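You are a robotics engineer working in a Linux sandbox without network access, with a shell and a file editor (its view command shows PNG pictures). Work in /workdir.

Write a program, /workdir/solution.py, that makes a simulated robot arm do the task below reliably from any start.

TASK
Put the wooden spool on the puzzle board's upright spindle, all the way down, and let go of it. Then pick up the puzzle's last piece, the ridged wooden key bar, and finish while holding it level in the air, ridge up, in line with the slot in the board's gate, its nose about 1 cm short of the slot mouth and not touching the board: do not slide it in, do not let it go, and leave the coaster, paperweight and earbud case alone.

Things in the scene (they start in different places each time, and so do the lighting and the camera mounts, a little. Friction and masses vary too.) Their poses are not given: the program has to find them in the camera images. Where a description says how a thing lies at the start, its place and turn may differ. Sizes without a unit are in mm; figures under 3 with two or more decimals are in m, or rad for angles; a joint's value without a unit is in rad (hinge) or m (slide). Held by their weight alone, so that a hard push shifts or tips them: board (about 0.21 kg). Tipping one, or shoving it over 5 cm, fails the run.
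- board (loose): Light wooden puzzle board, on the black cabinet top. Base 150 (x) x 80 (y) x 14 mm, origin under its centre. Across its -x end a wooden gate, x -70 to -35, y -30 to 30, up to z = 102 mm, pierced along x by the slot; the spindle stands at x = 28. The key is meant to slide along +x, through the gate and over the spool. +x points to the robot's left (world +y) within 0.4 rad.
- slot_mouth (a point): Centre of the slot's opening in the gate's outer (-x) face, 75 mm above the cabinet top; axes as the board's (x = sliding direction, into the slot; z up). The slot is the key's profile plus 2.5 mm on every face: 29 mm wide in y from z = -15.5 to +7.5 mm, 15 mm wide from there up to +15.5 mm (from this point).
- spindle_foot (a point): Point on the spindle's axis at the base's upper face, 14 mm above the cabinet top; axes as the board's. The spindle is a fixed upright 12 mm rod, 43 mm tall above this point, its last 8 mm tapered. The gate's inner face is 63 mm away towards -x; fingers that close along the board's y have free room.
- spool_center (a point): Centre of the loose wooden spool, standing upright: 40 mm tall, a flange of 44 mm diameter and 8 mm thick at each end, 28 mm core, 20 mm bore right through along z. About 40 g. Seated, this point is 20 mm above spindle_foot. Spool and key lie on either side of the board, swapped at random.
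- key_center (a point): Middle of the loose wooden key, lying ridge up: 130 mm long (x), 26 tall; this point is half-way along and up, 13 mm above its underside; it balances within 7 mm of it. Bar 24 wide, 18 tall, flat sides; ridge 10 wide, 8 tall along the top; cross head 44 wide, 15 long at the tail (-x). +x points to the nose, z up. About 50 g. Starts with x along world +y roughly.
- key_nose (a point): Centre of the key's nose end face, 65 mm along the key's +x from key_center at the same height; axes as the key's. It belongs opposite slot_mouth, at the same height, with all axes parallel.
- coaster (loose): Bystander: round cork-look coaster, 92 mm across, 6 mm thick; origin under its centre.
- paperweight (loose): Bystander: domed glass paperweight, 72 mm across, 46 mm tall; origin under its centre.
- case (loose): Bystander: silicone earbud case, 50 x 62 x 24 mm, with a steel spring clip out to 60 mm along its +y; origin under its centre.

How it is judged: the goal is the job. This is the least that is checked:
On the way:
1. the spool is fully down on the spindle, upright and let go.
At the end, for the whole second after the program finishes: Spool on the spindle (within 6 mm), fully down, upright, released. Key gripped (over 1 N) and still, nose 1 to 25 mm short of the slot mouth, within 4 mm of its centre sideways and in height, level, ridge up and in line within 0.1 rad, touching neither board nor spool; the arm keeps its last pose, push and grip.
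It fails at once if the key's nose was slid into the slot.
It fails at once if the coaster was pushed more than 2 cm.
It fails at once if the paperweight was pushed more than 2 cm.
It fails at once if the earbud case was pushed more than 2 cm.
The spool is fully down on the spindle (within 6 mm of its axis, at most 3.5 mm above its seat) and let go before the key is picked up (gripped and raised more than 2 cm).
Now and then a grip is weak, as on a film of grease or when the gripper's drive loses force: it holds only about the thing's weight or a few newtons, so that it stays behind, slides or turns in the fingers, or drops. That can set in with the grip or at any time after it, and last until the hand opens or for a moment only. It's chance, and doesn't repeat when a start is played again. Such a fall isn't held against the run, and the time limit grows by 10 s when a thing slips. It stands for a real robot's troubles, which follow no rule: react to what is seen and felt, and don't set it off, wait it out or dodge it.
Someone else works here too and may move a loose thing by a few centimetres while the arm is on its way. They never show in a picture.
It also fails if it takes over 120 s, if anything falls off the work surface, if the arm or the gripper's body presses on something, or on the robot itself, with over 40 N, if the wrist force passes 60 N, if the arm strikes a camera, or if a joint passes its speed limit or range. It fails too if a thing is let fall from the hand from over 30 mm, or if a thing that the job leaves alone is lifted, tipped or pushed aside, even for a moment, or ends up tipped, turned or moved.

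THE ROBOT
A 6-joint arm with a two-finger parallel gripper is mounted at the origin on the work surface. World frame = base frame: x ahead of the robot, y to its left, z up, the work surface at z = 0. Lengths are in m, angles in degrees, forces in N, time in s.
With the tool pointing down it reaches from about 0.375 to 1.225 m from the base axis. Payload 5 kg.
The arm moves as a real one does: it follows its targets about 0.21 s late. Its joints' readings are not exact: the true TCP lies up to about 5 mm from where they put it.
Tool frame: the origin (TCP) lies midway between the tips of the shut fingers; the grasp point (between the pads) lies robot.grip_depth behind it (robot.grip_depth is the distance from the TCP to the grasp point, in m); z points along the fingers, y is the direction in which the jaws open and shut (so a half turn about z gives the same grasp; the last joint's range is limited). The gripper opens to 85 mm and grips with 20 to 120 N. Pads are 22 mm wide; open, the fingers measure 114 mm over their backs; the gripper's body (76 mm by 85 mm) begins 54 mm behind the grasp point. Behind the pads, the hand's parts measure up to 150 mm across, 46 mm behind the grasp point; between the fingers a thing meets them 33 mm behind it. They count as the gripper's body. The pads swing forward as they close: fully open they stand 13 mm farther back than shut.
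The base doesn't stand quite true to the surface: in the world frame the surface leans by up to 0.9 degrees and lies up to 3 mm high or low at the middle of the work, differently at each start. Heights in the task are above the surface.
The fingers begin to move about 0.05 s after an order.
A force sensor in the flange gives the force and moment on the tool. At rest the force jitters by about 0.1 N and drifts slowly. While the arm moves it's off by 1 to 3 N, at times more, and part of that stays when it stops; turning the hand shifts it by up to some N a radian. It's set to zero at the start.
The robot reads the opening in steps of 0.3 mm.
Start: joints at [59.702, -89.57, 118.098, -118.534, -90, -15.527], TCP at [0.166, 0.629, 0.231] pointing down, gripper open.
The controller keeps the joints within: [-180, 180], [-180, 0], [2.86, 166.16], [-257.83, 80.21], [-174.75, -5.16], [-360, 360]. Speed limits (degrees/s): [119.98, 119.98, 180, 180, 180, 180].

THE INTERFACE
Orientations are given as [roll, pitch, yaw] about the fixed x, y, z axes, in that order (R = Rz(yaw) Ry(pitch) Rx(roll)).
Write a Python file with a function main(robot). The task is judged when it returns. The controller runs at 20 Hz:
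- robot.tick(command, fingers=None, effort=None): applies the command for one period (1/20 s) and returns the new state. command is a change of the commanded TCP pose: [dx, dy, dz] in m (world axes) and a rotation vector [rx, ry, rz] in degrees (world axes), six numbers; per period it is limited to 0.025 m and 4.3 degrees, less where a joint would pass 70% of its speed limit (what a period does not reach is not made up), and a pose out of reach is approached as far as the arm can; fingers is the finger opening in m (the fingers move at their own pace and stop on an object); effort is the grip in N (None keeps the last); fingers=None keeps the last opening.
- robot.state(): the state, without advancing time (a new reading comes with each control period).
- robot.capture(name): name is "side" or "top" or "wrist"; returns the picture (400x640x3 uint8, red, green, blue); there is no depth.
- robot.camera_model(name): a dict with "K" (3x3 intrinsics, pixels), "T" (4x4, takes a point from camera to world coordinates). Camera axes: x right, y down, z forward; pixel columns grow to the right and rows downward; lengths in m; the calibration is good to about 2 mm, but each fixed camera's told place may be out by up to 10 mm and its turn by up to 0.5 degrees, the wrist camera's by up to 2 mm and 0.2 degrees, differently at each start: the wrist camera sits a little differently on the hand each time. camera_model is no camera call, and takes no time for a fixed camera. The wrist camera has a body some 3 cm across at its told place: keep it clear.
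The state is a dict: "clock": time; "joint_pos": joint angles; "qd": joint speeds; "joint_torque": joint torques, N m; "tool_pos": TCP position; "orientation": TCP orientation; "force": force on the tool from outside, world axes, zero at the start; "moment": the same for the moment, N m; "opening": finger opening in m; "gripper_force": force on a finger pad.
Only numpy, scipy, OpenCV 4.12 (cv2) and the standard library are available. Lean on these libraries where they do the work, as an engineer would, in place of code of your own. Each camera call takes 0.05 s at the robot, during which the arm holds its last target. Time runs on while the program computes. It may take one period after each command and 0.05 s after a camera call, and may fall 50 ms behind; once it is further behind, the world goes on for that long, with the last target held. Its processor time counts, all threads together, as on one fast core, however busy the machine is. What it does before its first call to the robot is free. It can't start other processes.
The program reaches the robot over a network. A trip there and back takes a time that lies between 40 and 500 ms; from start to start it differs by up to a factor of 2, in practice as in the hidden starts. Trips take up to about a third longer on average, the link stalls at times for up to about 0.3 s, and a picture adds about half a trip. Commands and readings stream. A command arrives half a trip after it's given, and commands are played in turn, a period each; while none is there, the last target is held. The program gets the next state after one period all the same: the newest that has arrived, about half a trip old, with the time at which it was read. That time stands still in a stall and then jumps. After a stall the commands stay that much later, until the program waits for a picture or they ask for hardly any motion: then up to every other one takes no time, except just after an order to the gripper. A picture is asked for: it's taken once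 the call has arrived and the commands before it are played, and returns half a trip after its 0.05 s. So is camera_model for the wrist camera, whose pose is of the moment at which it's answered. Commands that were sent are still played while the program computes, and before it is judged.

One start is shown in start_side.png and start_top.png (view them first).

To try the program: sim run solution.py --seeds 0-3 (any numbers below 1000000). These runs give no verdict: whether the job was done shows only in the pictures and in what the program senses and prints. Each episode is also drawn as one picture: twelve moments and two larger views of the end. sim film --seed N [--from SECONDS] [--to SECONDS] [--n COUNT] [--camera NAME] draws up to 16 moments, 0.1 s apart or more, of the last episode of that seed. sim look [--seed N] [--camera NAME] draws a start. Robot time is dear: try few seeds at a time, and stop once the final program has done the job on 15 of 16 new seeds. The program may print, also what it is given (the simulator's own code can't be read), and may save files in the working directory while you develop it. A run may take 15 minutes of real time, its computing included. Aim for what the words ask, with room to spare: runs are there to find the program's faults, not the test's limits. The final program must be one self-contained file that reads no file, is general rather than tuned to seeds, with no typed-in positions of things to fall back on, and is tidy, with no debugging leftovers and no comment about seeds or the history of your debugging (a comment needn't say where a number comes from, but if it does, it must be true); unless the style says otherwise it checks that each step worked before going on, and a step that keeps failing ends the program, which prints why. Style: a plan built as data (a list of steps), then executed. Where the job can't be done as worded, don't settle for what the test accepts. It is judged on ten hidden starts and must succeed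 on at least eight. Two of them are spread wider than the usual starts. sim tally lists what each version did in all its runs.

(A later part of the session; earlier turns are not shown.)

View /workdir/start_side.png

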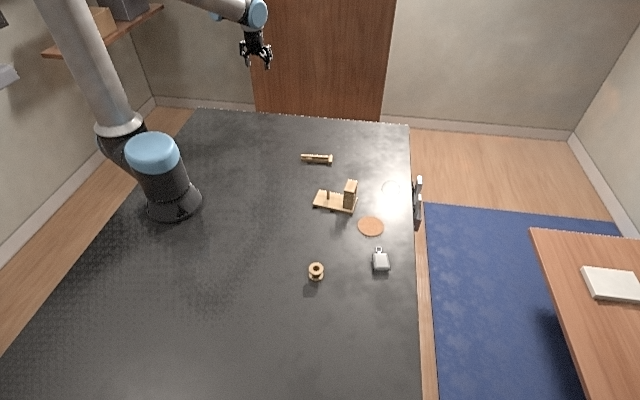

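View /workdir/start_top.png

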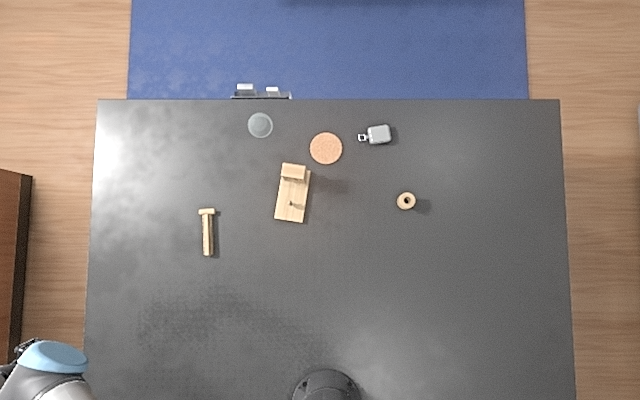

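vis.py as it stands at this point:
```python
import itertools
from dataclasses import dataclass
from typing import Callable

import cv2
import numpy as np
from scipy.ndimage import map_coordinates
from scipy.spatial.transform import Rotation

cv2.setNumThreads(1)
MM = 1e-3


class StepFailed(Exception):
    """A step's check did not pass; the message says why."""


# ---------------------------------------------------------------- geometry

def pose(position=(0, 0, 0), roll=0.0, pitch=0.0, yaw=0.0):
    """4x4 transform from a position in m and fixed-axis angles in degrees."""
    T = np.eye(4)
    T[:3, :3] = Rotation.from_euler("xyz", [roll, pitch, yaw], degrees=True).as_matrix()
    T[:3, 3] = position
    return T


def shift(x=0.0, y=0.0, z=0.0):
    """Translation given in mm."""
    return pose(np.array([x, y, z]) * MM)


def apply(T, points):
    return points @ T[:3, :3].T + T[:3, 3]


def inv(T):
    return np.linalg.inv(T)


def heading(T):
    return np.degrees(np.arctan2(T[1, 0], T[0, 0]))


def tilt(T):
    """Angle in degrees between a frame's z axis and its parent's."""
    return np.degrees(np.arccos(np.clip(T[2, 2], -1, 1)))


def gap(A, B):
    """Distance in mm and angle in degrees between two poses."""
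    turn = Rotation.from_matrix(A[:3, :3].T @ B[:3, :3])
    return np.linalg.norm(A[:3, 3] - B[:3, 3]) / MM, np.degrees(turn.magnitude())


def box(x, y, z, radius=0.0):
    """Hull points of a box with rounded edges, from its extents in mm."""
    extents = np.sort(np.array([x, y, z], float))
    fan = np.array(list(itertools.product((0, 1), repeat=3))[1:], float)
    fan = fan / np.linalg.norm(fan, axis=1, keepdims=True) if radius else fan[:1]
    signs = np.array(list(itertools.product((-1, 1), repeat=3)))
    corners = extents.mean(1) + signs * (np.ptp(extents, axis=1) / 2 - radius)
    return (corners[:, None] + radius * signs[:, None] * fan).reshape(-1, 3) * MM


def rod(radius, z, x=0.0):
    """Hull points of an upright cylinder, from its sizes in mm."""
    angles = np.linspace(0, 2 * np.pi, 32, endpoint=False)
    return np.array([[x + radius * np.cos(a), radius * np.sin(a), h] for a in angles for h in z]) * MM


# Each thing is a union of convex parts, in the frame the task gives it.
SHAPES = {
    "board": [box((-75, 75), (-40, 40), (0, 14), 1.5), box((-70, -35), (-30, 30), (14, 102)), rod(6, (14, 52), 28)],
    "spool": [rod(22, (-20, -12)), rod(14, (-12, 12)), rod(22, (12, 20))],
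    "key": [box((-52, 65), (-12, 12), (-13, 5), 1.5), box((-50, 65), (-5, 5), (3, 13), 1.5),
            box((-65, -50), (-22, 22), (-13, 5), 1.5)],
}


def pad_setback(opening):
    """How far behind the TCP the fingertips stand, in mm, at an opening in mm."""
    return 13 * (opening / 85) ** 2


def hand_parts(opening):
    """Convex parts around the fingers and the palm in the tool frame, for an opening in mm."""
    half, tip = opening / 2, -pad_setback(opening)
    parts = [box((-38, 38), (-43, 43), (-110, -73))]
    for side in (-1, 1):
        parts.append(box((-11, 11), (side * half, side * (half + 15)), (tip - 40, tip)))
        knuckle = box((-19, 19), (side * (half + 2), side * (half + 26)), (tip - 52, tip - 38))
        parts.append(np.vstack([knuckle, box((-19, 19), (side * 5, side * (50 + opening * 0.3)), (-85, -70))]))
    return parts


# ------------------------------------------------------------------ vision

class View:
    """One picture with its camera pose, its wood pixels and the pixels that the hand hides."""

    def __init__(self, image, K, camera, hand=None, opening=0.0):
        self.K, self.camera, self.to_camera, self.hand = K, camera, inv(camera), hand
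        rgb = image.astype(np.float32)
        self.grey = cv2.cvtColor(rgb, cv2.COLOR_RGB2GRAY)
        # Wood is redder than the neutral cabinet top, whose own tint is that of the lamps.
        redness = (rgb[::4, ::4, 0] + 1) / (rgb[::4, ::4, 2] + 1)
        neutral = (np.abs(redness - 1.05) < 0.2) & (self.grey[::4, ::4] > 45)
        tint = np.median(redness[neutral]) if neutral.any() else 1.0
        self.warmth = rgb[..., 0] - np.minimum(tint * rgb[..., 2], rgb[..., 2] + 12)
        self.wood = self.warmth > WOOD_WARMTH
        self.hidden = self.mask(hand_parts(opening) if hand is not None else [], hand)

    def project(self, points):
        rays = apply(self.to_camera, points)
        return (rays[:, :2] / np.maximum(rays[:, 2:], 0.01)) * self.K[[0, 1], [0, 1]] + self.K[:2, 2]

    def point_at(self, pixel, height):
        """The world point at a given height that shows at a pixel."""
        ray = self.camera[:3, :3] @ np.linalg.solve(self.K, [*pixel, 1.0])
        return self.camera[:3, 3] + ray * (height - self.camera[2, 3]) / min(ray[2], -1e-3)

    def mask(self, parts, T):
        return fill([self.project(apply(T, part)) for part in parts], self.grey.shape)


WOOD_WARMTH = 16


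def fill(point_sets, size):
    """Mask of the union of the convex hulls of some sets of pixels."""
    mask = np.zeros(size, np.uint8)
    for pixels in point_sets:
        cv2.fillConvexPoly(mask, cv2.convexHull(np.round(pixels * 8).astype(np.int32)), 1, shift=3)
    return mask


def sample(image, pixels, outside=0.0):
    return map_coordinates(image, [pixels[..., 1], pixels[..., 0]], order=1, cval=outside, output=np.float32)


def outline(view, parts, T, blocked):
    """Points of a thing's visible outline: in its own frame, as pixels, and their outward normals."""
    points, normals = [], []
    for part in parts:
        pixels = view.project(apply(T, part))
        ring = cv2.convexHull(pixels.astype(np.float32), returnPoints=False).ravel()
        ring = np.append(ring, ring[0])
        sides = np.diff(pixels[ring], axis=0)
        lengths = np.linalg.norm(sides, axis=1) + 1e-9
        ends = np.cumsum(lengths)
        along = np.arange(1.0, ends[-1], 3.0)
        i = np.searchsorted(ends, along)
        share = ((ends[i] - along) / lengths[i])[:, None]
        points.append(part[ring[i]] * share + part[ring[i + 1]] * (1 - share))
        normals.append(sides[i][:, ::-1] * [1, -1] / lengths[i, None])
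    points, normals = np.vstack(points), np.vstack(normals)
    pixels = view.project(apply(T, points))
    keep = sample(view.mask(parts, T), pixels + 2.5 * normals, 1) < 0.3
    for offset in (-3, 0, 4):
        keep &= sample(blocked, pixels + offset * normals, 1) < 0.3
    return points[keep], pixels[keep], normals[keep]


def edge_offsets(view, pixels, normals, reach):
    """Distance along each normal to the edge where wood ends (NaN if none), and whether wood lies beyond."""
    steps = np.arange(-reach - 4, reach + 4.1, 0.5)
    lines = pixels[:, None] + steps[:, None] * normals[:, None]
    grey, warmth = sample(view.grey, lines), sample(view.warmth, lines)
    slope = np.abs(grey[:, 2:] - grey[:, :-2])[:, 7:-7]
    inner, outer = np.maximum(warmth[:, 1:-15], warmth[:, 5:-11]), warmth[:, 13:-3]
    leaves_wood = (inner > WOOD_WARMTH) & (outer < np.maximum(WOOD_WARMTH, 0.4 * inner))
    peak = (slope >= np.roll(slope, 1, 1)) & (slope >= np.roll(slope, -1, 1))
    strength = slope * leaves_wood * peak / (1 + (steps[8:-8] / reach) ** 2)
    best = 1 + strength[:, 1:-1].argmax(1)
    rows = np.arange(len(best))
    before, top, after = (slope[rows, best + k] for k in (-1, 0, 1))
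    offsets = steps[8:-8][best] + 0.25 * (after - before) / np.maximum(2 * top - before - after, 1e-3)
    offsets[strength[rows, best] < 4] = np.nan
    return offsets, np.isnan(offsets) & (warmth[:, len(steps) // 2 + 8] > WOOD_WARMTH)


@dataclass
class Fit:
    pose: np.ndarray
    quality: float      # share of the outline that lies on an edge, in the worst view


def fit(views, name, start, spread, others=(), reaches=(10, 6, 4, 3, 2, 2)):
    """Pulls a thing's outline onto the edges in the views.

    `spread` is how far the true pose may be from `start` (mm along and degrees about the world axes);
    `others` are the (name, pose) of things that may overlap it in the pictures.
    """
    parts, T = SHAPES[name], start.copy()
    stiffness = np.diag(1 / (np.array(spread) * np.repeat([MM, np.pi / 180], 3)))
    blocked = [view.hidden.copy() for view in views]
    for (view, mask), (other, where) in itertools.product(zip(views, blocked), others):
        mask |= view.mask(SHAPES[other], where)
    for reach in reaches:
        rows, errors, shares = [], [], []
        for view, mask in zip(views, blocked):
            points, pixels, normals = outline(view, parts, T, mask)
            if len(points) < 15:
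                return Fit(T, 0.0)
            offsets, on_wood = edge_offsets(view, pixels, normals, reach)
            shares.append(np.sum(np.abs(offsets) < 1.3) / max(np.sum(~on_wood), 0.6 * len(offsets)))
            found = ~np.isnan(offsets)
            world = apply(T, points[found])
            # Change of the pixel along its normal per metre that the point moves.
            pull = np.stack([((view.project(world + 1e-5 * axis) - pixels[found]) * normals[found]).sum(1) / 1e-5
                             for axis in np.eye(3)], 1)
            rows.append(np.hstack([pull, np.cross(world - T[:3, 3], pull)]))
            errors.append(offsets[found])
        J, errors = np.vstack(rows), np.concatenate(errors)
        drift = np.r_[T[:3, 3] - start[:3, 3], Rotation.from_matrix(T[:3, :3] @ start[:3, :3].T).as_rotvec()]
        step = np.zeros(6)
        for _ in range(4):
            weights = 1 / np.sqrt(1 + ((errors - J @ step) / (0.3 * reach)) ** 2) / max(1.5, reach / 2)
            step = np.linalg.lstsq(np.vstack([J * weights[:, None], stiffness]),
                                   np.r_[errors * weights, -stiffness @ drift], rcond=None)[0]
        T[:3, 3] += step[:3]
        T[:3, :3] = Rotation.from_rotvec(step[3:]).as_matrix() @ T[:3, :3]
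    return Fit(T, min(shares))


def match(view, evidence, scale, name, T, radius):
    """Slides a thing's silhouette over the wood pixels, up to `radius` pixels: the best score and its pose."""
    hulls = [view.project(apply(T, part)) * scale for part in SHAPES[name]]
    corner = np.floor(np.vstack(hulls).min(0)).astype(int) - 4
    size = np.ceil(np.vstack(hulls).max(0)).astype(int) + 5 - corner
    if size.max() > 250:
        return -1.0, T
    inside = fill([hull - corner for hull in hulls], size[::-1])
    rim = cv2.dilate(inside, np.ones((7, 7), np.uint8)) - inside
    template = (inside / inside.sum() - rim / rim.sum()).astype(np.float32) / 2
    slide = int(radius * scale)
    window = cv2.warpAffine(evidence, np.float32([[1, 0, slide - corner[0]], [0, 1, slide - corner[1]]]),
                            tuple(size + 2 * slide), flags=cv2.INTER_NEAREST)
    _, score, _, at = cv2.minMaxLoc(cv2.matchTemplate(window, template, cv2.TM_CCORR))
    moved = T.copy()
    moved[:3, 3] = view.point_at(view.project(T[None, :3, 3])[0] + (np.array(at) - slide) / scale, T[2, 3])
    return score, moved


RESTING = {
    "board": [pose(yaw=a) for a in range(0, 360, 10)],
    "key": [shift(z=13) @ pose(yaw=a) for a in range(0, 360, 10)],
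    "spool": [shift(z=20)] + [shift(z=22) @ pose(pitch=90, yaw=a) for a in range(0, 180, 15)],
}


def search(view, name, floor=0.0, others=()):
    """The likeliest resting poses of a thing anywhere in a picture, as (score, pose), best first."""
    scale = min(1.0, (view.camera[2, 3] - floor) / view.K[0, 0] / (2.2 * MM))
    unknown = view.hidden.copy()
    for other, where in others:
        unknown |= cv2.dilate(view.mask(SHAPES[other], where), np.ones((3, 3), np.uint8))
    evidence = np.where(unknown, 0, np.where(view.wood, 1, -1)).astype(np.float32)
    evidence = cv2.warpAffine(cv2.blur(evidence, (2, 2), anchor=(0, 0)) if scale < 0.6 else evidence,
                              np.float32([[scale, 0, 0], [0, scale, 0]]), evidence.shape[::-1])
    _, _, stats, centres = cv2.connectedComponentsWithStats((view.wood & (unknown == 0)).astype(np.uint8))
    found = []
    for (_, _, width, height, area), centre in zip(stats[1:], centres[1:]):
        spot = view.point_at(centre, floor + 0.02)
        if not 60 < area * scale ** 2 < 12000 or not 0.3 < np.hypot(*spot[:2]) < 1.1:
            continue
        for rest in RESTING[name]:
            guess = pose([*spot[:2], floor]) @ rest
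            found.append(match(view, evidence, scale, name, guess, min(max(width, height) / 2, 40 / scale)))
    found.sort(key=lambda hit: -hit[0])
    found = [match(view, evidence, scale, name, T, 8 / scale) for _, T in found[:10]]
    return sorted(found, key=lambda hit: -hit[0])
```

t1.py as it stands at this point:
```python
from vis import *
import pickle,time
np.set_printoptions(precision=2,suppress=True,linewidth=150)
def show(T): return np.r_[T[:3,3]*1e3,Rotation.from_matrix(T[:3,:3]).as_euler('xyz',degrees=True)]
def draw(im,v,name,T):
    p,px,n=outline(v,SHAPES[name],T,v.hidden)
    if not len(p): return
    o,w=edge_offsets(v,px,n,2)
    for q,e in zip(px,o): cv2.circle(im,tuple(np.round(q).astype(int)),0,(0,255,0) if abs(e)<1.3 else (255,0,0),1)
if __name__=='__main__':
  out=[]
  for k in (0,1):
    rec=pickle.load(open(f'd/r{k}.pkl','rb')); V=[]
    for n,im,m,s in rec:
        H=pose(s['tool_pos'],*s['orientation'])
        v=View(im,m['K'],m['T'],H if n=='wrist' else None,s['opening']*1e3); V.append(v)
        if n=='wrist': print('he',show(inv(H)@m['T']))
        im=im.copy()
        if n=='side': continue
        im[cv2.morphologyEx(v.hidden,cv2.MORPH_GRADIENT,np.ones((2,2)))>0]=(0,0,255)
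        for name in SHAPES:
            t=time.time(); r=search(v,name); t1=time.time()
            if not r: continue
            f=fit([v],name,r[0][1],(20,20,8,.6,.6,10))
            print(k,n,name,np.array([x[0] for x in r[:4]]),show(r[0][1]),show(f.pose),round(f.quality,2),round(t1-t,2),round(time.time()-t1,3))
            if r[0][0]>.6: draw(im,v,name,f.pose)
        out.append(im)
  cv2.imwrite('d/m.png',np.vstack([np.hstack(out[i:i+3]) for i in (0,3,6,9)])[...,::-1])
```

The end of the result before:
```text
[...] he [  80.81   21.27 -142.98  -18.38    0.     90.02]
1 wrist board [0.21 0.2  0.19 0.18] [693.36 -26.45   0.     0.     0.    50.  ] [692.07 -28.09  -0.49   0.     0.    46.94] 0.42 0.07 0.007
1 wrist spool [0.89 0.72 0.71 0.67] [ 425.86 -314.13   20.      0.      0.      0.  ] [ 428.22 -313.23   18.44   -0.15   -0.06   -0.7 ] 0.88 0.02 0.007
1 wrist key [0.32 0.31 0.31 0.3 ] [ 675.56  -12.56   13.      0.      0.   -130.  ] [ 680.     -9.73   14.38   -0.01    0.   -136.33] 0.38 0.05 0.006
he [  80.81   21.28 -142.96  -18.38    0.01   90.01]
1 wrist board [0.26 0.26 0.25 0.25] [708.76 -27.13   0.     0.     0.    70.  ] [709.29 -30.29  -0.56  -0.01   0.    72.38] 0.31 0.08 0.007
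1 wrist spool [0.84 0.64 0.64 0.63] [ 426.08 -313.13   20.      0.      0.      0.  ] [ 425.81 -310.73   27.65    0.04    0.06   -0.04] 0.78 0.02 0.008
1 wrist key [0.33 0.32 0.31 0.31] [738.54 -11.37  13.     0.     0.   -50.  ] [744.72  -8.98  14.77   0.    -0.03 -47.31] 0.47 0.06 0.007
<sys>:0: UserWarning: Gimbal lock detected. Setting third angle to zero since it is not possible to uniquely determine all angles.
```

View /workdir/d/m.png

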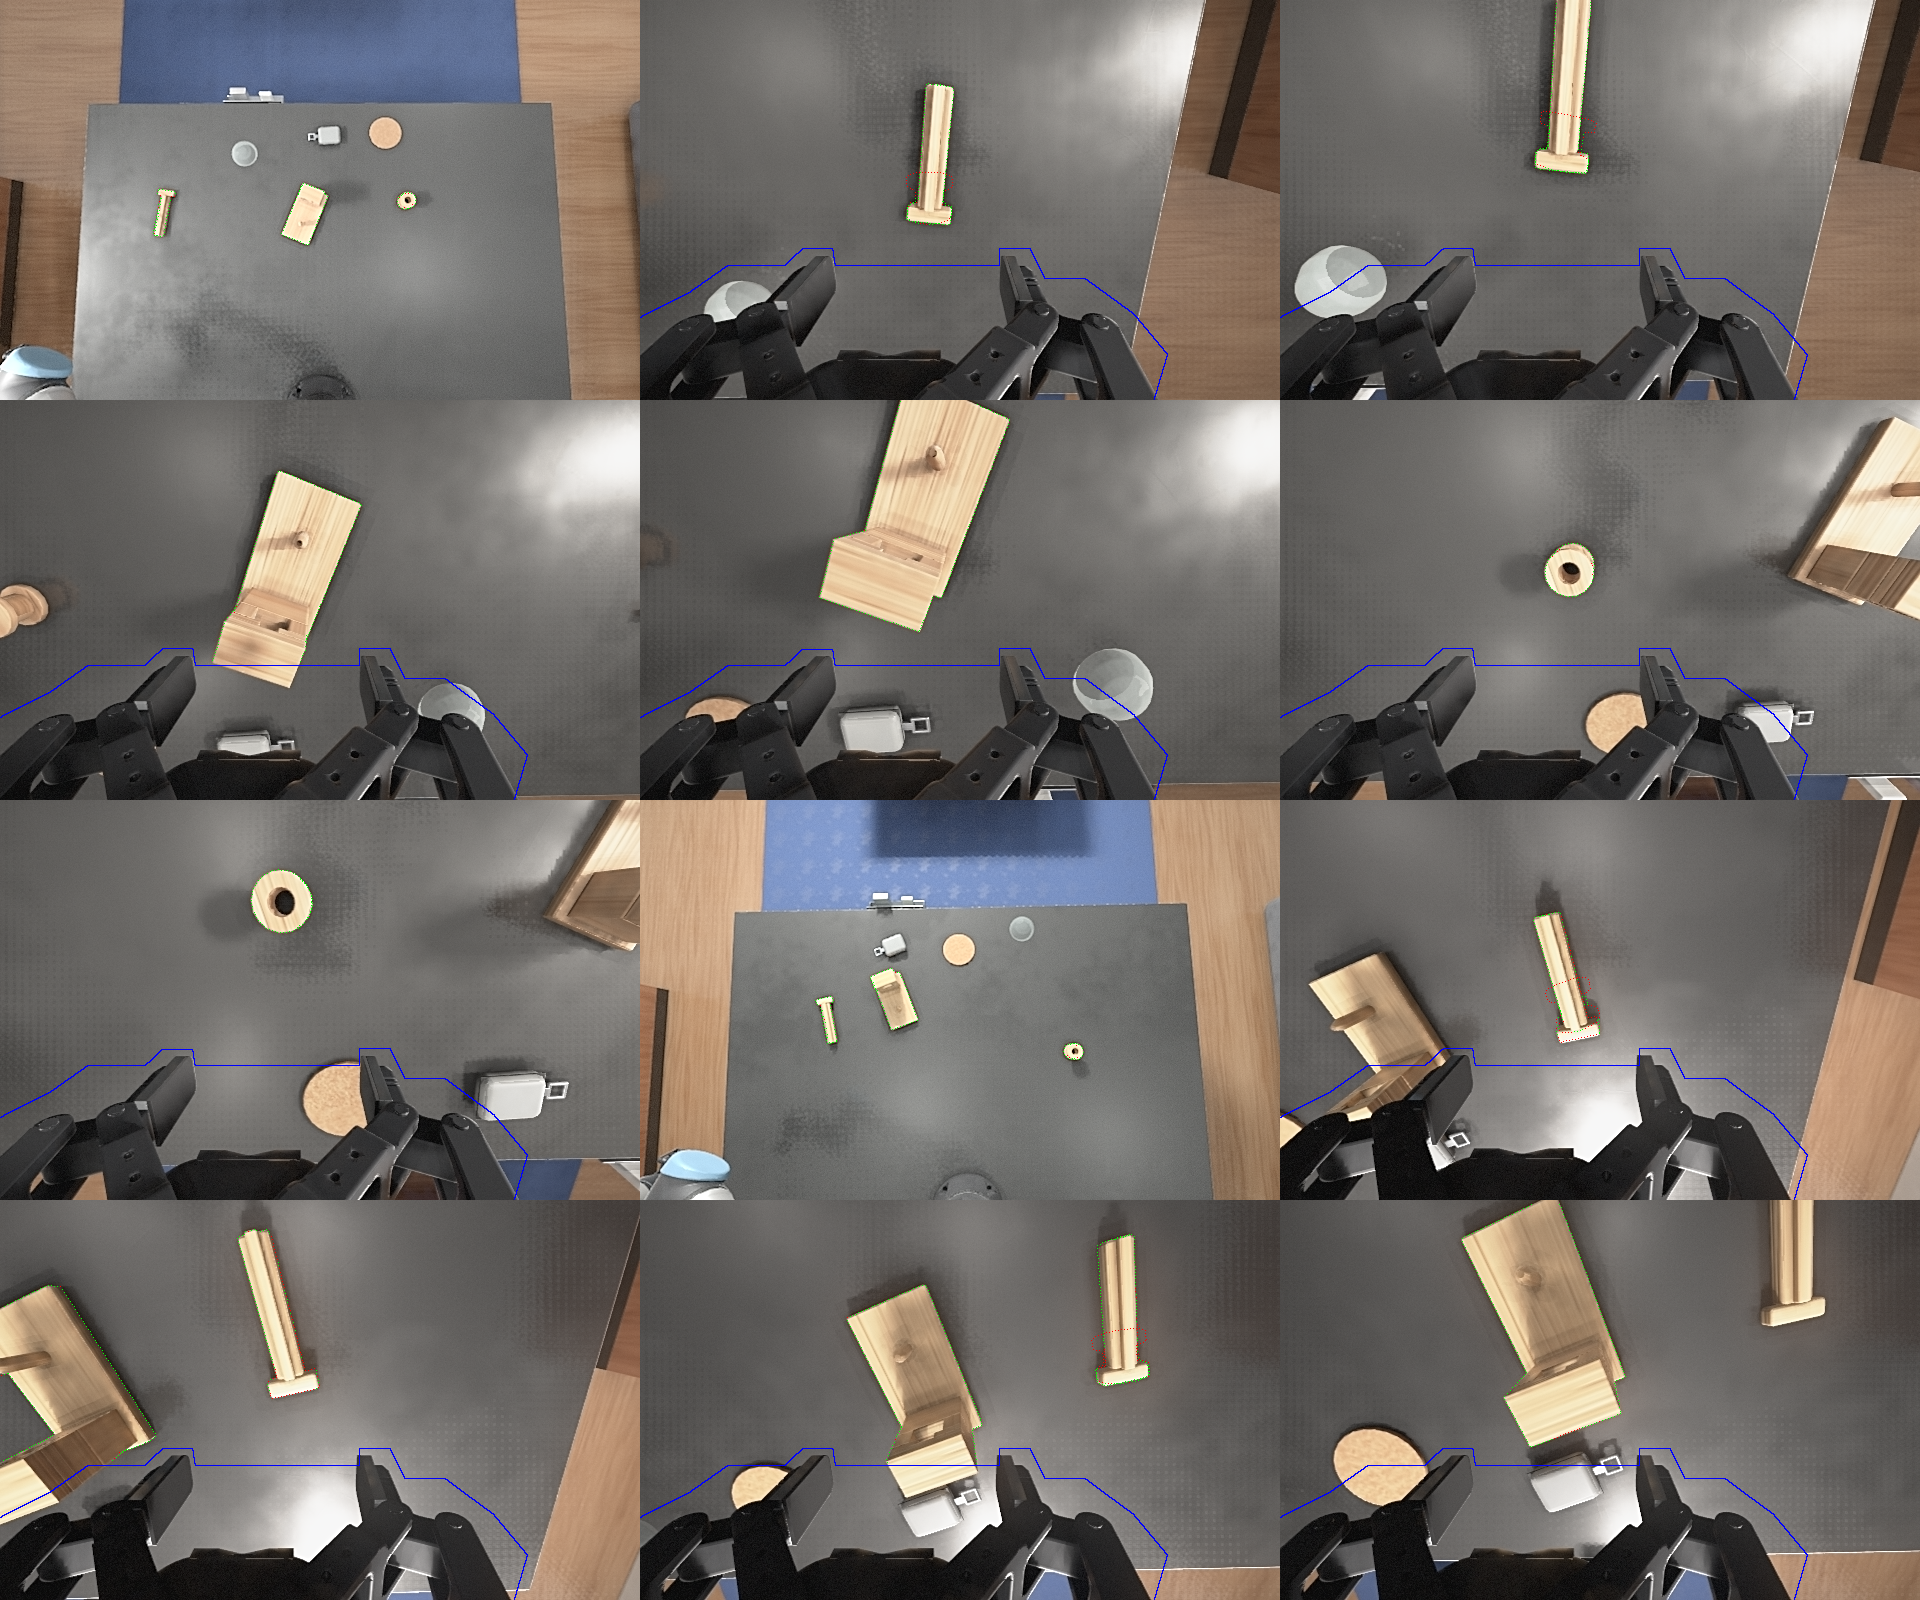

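```bash
cd /workdir; cat > t2.py <<'E'
from vis import *
import pickle
rec=pickle.load(open('d/r1.pkl','rb'))+pickle.load(open('d/r0.pkl','rb'))
out=[]
for i,(y,x) in ((2,(100,200)),(3,(10,190)),(0,(130,160)),(13,(10,200))):
    n,im,m,s=rec[i]; v=View(im,m['K'],m['T'])
    c=lambda a:cv2.resize(a[y:y+200,x:x+160],None,fx=3,fy=3,interpolation=0)
    raw=im[...,0].astype(float)-im[...,2]
    out.append(np.vstack([c(im[...,::-1]),c(cv2.applyColorMap(np.clip(v.warmth*3+30,0,255).astype(np.uint8),cv2.COLORMAP_TURBO))]))
cv2.imwrite('d/m.png',np.hstack(out))
np.set_printoptions(linewidth=250)
print(rec[3][1][100,245:300].T); print(rec[3][1][175:205,295].T)
E
python3 t2.py
```

View /workdir/d/m.png

```text
[[106 107 109 108 103 104 102 100  97 114 201 250 249 243 234 231 221 226 241 248 248 249 248 247 247 248 253 255 251 203 142 172 201 217 227 229 230 240 226 205 163 124  91  86  86  90  96 102 103 106 109 109 111 110 115]
 [ 98  98 100  99  94  94  92  88  83  98 182 228 225 218 208 204 194 201 219 230 233 237 238 237 237 237 240 241 229 176 110 138 166 182 192 195 196 207 193 173 133  98  70  68  71  77  84  91  92  96  99  99 101 101 106]
 [ 92  92  94  93  88  88  85  78  69  77 154 193 185 174 164 159 150 157 176 188 193 198 201 202 202 202 204 205 192 139  74 102 129 143 151 152 153 164 152 136 102  73  51  54  61  68  77  84  85  89  92  93  95  95 100]]
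[[202 158 133 142 220 249 248 250 246 246 250 250 249 247 248 251 255 255 230 111 108 120 120 128 131 131 133 133 135 131]
 [175 132 108 119 199 231 233 238 236 239 244 246 246 244 246 249 254 255 223 103 101 112 113 121 124 124 127 127 128 125]
 [138  96  72  82 162 194 196 203 205 211 219 224 226 227 231 236 242 248 213  94  92 105 107 116 119 119 121 122 123 120]]
```

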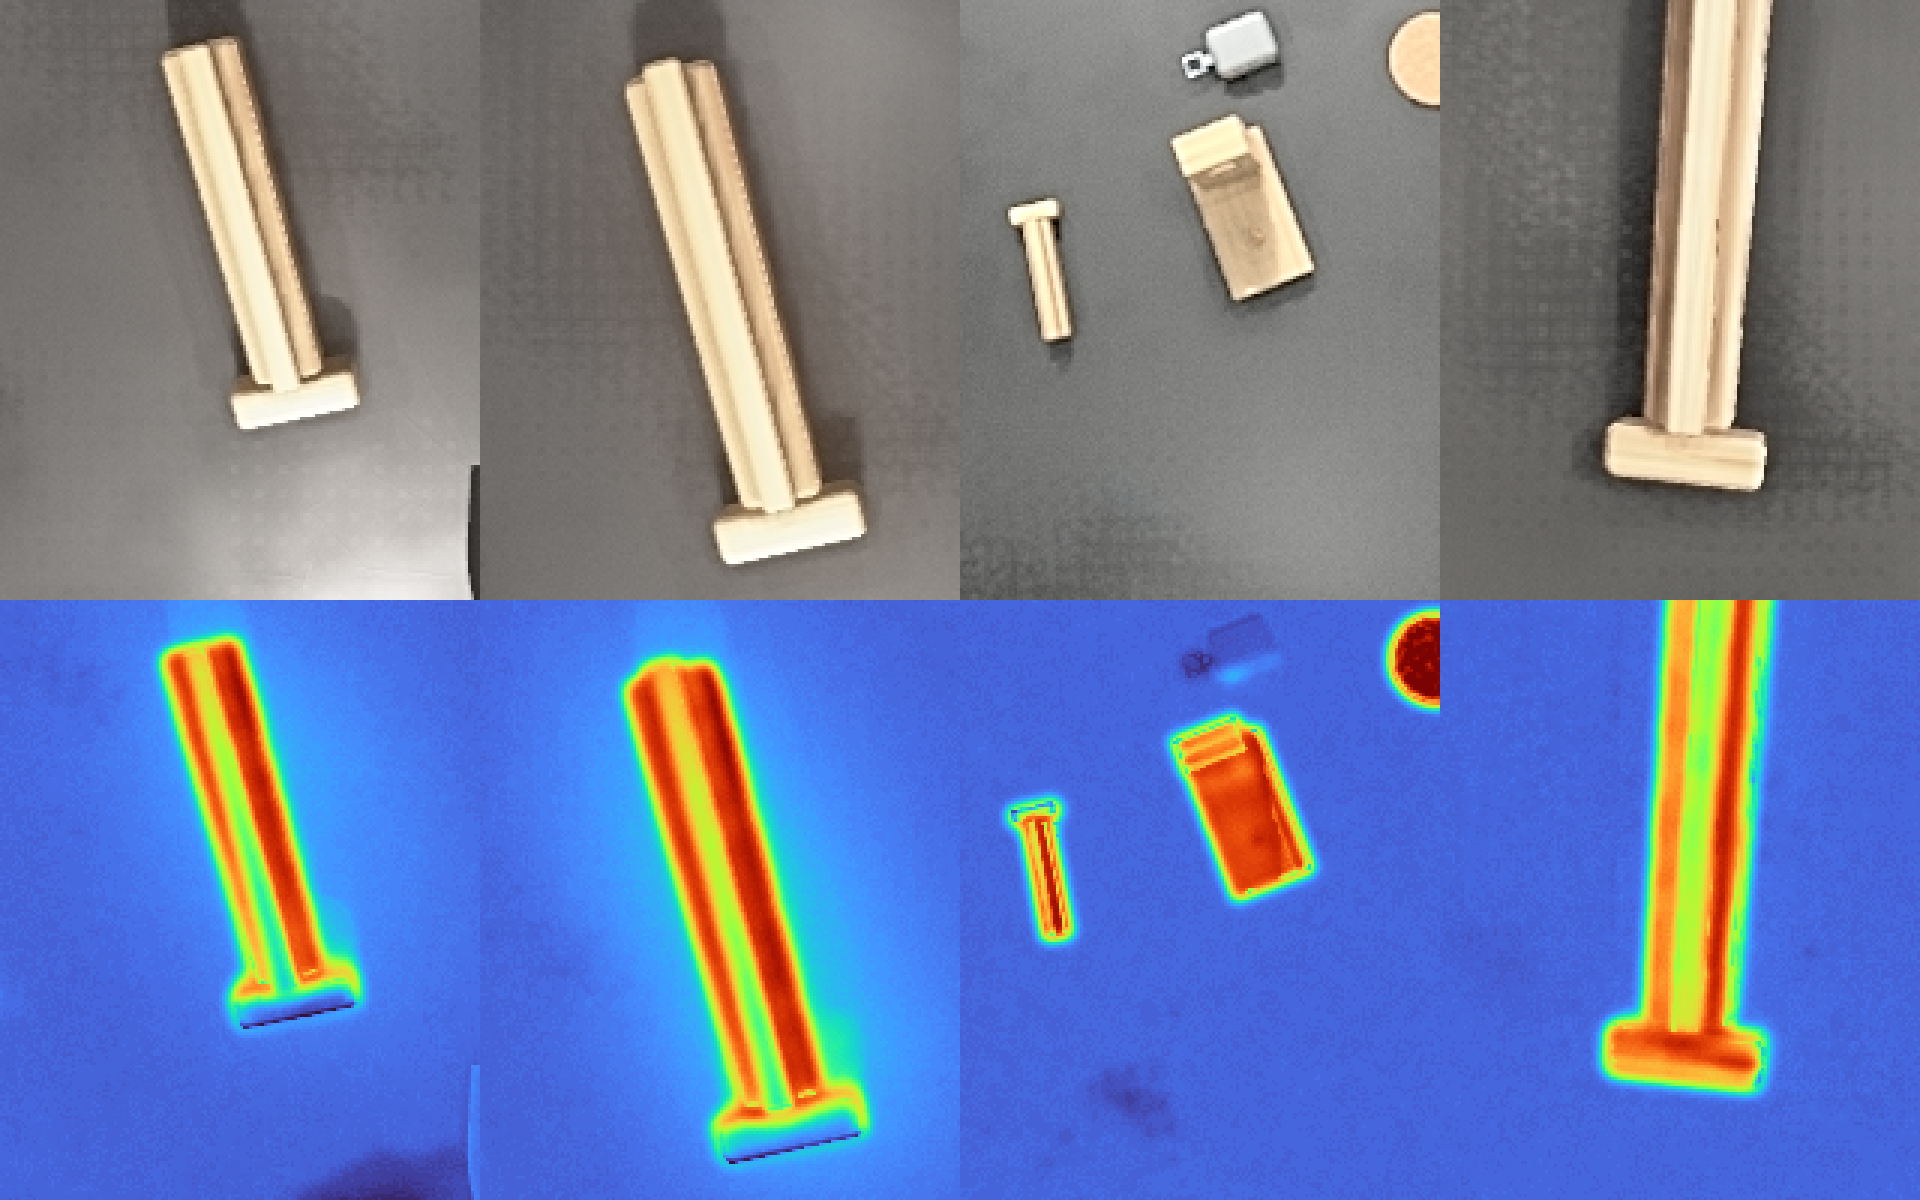

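```bash
cd /workdir; python3 - <<'E'
s=open('vis.py').read()
s=s.replace("return 13 * (opening / 85) ** 2","return 13 * (opening / 85) ** 3")
s=s.replace("""    parts = [box((-38, 38), (-43, 43), (-110, -73))]
""","""    parts = [box((-22, 22), (-43, 43), (-110, -83))]
""")
s=s.replace("""        parts.append(box((-11, 11), (side * half, side * (half + 15)), (tip - 40, tip)))
        knuckle = box((-19, 19), (side * (half + 2), side * (half + 26)), (tip - 52, tip - 38))
        parts.append(np.vstack([knuckle, box((-19, 19), (side * 5, side * (50 + opening * 0.3)), (-85, -70))]))
""","""        parts.append(box((-11, 11), (side * half, side * (half + 12)), (tip - 40, tip)))
        knuckle = box((-19, 19), (side * (half + 2), side * (half + 26)), (tip - 56, tip - 45))
        parts.append(np.vstack([knuckle, box((-19, 19), (side * 8, side * (50 + opening * 0.3)), (-92, -82))]))
""")
s=s.replace("""        self.wood = self.warmth > WOOD_WARMTH
""","""        # Colour bleeds past edges, so the limit follows the warmest pixel nearby; highlights on wood are white.
        warm = self.warmth > np.maximum(WOOD_WARMTH + 4, 0.55 * cv2.dilate(self.warmth, np.ones((7, 7))))
        highlight = (self.grey > 215) & (cv2.morphologyEx(self.grey, cv2.MORPH_TOPHAT, np.ones((31, 31))) > 70)
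        self.wood = warm | (highlight & (cv2.dilate(warm.astype(np.uint8), np.ones((15, 15))) > 0))
""")
s=s.replace("""    inner, outer = np.maximum(warmth[:, 1:-15], warmth[:, 5:-11]), warmth[:, 13:-3]
    leaves_wood = (inner > WOOD_WARMTH) & (outer < np.maximum(WOOD_WARMTH, 0.4 * inner))
""","""    inner, outer = np.maximum(warmth[:, 1:-15], warmth[:, 5:-11]), warmth[:, 13:-3]
    leaves_wood = (inner > WOOD_WARMTH) & (outer < np.clip(0.55 * inner, 10, 2 * WOOD_WARMTH))
    leaves_wood |= (grey[:, 5:-11] > 215) & (grey[:, 5:-11] - grey[:, 13:-3] > 50) & (outer < 1.5 * WOOD_WARMTH)
""")
s=s.replace("warmth[:, len(steps) // 2 + 8] > WOOD_WARMTH)","warmth[:, len(steps) // 2 + 8] > 1.5 * WOOD_WARMTH)")
s=s.replace("others=(), reaches=(10, 6, 4, 3, 2, 2)):","others=(), axes=np.eye(4), reaches=(10, 6, 4, 3, 2, 2)):")
s=s.replace("about the world axes);","about the axes of the frame `axes`);")
s=s.replace("np.repeat([MM, np.pi / 180], 3)))\n","np.repeat([MM, np.pi / 180], 3))) @ np.kron(np.eye(2), axes[:3, :3].T)\n")
open('vis.py','w').write(s)
E
python3 t1.py 2>/dev/null| awk '$4 ~ /\[0\.[6-9]/'
cat > t3.py <<'E'
from t1 import *
import vis
for k,idx in((0,(2,3)),(1,(2,3,4,5))):
  rec=pickle.load(open(f'd/r{k}.pkl','rb'))
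  V=[View(im,m['K'],m['T'],pose(s['tool_pos'],*s['orientation']),85) for n,im,m,s in [rec[i] for i in idx]]
  T0=search(V[0],'key')[0][1]
  for h in (5,9,13):
   for r in (1,2,3):
    SHAPES['key'][:]=[box((-52, 65), (-12, 12), (-13, 5), r), box((-50, 65), (-5, 5), (3, 13), r),box((-65, -50), (-22, 22), (-13, h), r)]
    f=fit(V,'key',T0,(20,20,10,1,1,10)); o=np.concatenate([edge_offsets(v,*outline(v,SHAPES['key'],f.pose,v.hidden)[1:],2)[0] for v in V])
    print(k,h,r,show(f.pose),round(f.quality,2),np.nanmean(abs(o)).round(3),np.nanmean(o).round(3),np.array([fit([v],'key',f.pose,(20,20,10,1,1,10)).pose[2,3]*1e3 for v in V]))
E
python3 t3.py
```

```text
0 top board [0.89 0.82 0.77 0.72] [537.35  45.37   0.     0.     0.   160.  ] [536.66  46.05   5.6    0.05  -0.18 157.38] 1.0 0.15 0.014
0 top spool [0.94 0.7  0.69 0.69] [ 573.1  -239.95   20.      0.      0.      0.  ] [ 572.96 -239.58   20.6     0.02   -0.      0.08] 0.88 0.03 0.006
0 top key [0.87 0.76 0.68 0.67] [546.88 450.23  13.     0.     0.   170.  ] [546.65 450.34  13.58   0.03   0.01 171.02] 0.95 0.1 0.007
0 wrist spool [0.64 0.62 0.56 0.54] [579.78 435.39  22.    -0.    90.     0.  ] [577.62 437.35  23.03   2.3   89.94   0.58] 0.54 0.01 0.008
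0 wrist key [0.82 0.69 0.64 0.63] [543.23 441.32  13.     0.     0.   170.  ] [540.85 443.99  22.69  -0.09   0.03 172.69] 0.99 0.04 0.009
0 wrist spool [0.65 0.64 0.52 0.52] [ 581.7   439.43   22.   -165.     90.      0.  ] [ 581.11  440.13   24.34 -176.66   89.97   -8.21] 0.56 0.02 0.008
0 wrist key [0.8  0.65 0.56 0.54] [542.58 441.47  13.     0.     0.   170.  ] [541.3  443.43  20.69  -0.15   0.03 172.65] 1.0 0.04 0.009
0 wrist board [0.83 0.74 0.67 0.58] [534.81  40.68   0.     0.     0.   160.  ] [534.44  42.95   6.37  -0.23   0.06 158.05] 0.99 0.12 0.01
0 wrist board [0.75 0.62 0.56 0.53] [536.17  41.19   0.     0.     0.   160.  ] [534.41  42.91   5.89  -0.35   0.01 158.06] 1.0 0.09 0.011
0 wrist spool [0.87 0.61 0.61 0.61] [ 571.73 -244.31   20.      0.      0.      0.  ] [ 572.38 -243.16   19.56    0.05   -0.15    0.22] 0.9 0.04 0.008
0 wrist spool [0.82 0.54 0.53 0.52] [ 570.64 -243.68   20.      0.      0.      0.  ] [ 571.52 -242.89   20.4     0.04    0.03    0.03] 1.0 0.03 0.008
1 top board [0.94 0.79 0.75 0.71] [ 571.52  207.72    0.      0.      0.   -160.  ] [ 572.13  208.86    2.67   -0.05   -0.08 -159.59] 1.0 0.17 0.007
1 top spool [0.9  0.71 0.71 0.7 ] [ 416.75 -293.24   20.      0.      0.      0.  ] [ 417.34 -292.67   20.42   -0.      0.     -0.28] 0.85 0.03 0.006
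1 top key [0.9  0.77 0.68 0.68] [ 519.61  402.76   13.      0.      0.   -170.  ] [ 519.47  402.95   12.98    0.01    0.01 -168.93] 0.96 0.1 0.007
1 wrist spool [0.62 0.59 0.56 0.52] [562.74 393.53  22.   -15.    90.     0.  ] [565.19 391.52  19.39 -65.15  90.   -46.67] 0.55 0.02 0.007
1 wrist key [0.87 0.74 0.64 0.64] [ 531.06  384.37   13.      0.      0.   -170.  ] [ 531.18  385.63   13.52    0.16    0.11 -168.18] 0.74 0.09 0.008
1 wrist board [0.69 0.64 0.56 0.55] [ 584.24  191.65    0.      0.      0.   -160.  ] [ 584.08  193.85    2.93   -0.26   -0.11 -159.04] 0.99 0.15 0.011
1 wrist spool [0.63 0.61 0.54 0.53] [565.01 393.87  22.   -15.    90.     0.  ] [ 566.04  396.74   24.53 -178.81   89.95 -169.67] 0.42 0.02 0.008
1 wrist key [0.86 0.71 0.63 0.63] [ 529.51  383.94   13.      0.      0.   -170.  ] [ 530.58  385.51   13.83    0.2     0.04 -168.03] 0.66 0.05 0.01
1 wrist board [0.91 0.66 0.65 0.59] [ 584.67  192.92    0.      0.      0.   -160.  ] [ 583.39  193.02    2.8     0.11   -0.49 -159.32] 0.97 0.16 0.011
1 wrist spool [0.68 0.6  0.6  0.55] [565.53 384.94  22.   -15.    90.     0.  ] [567.3  389.05  17.67  -2.39  89.94  11.12] 0.47 0.03 0.008
1 wrist key [0.89 0.75 0.64 0.61] [ 528.33  385.01   13.      0.      0.   -170.  ] [ 530.31  388.14   10.04   -0.11    0.21 -168.52] 0.92 0.09 0.01
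1 wrist board [0.89 0.58 0.57 0.55] [ 584.5   192.94    0.      0.      0.   -160.  ] [ 583.14  193.08    2.57   -0.11   -0.44 -159.22] 1.0 0.19 0.012
1 wrist spool [0.67 0.58 0.58 0.55] [569.81 385.95  22.   -15.    90.     0.  ] [ 569.73  385.02   22.73 -177.09   89.95 -160.23] 0.52 0.03 0.007
1 wrist spool [0.92 0.7  0.69 0.67] [ 426.63 -314.3    20.      0.      0.      0.  ] [ 428.24 -313.24   18.48   -0.16   -0.02    0.33] 0.97 0.02 0.007
1 wrist spool [0.94 0.66 0.65 0.64] [ 426.38 -313.54   20.      0.      0.      0.  ] [ 426.86 -313.09   19.84   -0.24    0.07    0.08] 0.95 0.02 0.008
0 5 1 [540.81 443.76  21.89   0.09   0.19 172.66] 0.96 0.305 -0.081 [22.   20.31]
0 5 2 [540.81 443.83  23.11  -0.07   0.1  172.64] 0.99 0.254 -0.048 [23.25 22.12]
0 5 3 [540.68 443.92  24.65  -0.16  -0.13 172.63] 1.0 0.21 0.006 [24.74 24.26]
0 9 1 [540.46 443.57  19.32  -0.27  -0.25 172.71] 0.93 0.356 -0.028 [19.06 19.64]
0 9 2 [540.41 443.67  20.85  -0.4   -0.31 172.68] 0.94 0.342 -0.047 [20.39 21.03]
0 9 3 [540.39 443.73  22.12  -0.53  -0.28 172.7 ] 0.99 0.311 -0.001 [21.52 22.93]
0 13 1 [540.05 443.4   16.98  -0.61  -0.57 172.72] 0.97 0.392 0.064 [15.87 18.9 ]
0 13 2 [540.07 443.46  17.91  -0.7   -0.6  172.73] 0.94 0.425 0.073 [16.96 21.18]
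0 13 3 [539.97 443.57  19.47  -0.69  -0.58 172.76] 0.94 0.425 0.085 [18.28 23.59]
1 5 1 [ 529.9   385.45   13.82    2.72   -0.24 -168.  ] 0.72 0.609 -0.256 [13.75 12.73 13.32  1.9 ]
1 5 2 [ 529.8   385.55   14.98    1.46   -0.27 -168.13] 0.68 0.672 -0.439 [13.7  15.15 14.03  9.55]
1 5 3 [ 529.74  385.36   15.48    2.21   -0.28 -168.2 ] 0.84 0.494 -0.148 [15.28 16.37 16.18 15.62]
1 9 1 [ 529.19  385.34   13.74    2.58   -0.24 -168.03] 0.65 0.638 -0.405 [ 9.42 11.97  9.57  0.66]
1 9 2 [ 529.26  385.46   14.88    1.31   -0.09 -168.1 ] 0.66 0.656 -0.537 [10.44 13.11 11.01  8.35]
1 9 3 [ 529.44  385.36   15.34    2.12   -0.41 -168.16] 0.87 0.516 -0.294 [11.58 14.14 13.72 14.45]
1 13 1 [ 528.68  385.17   13.77    2.53   -0.09 -168.13] 0.58 0.624 -0.393 [6.1  9.93 6.37 0.42]
1 13 2 [ 529.09  385.39   14.83    1.1     0.13 -168.13] 0.55 0.671 -0.547 [ 6.41 11.16  8.41  8.08]
1 13 3 [ 529.    385.23   15.37    2.26   -0.26 -168.24] 0.75 0.529 -0.328 [ 8.22 12.43 10.71 14.23]
```

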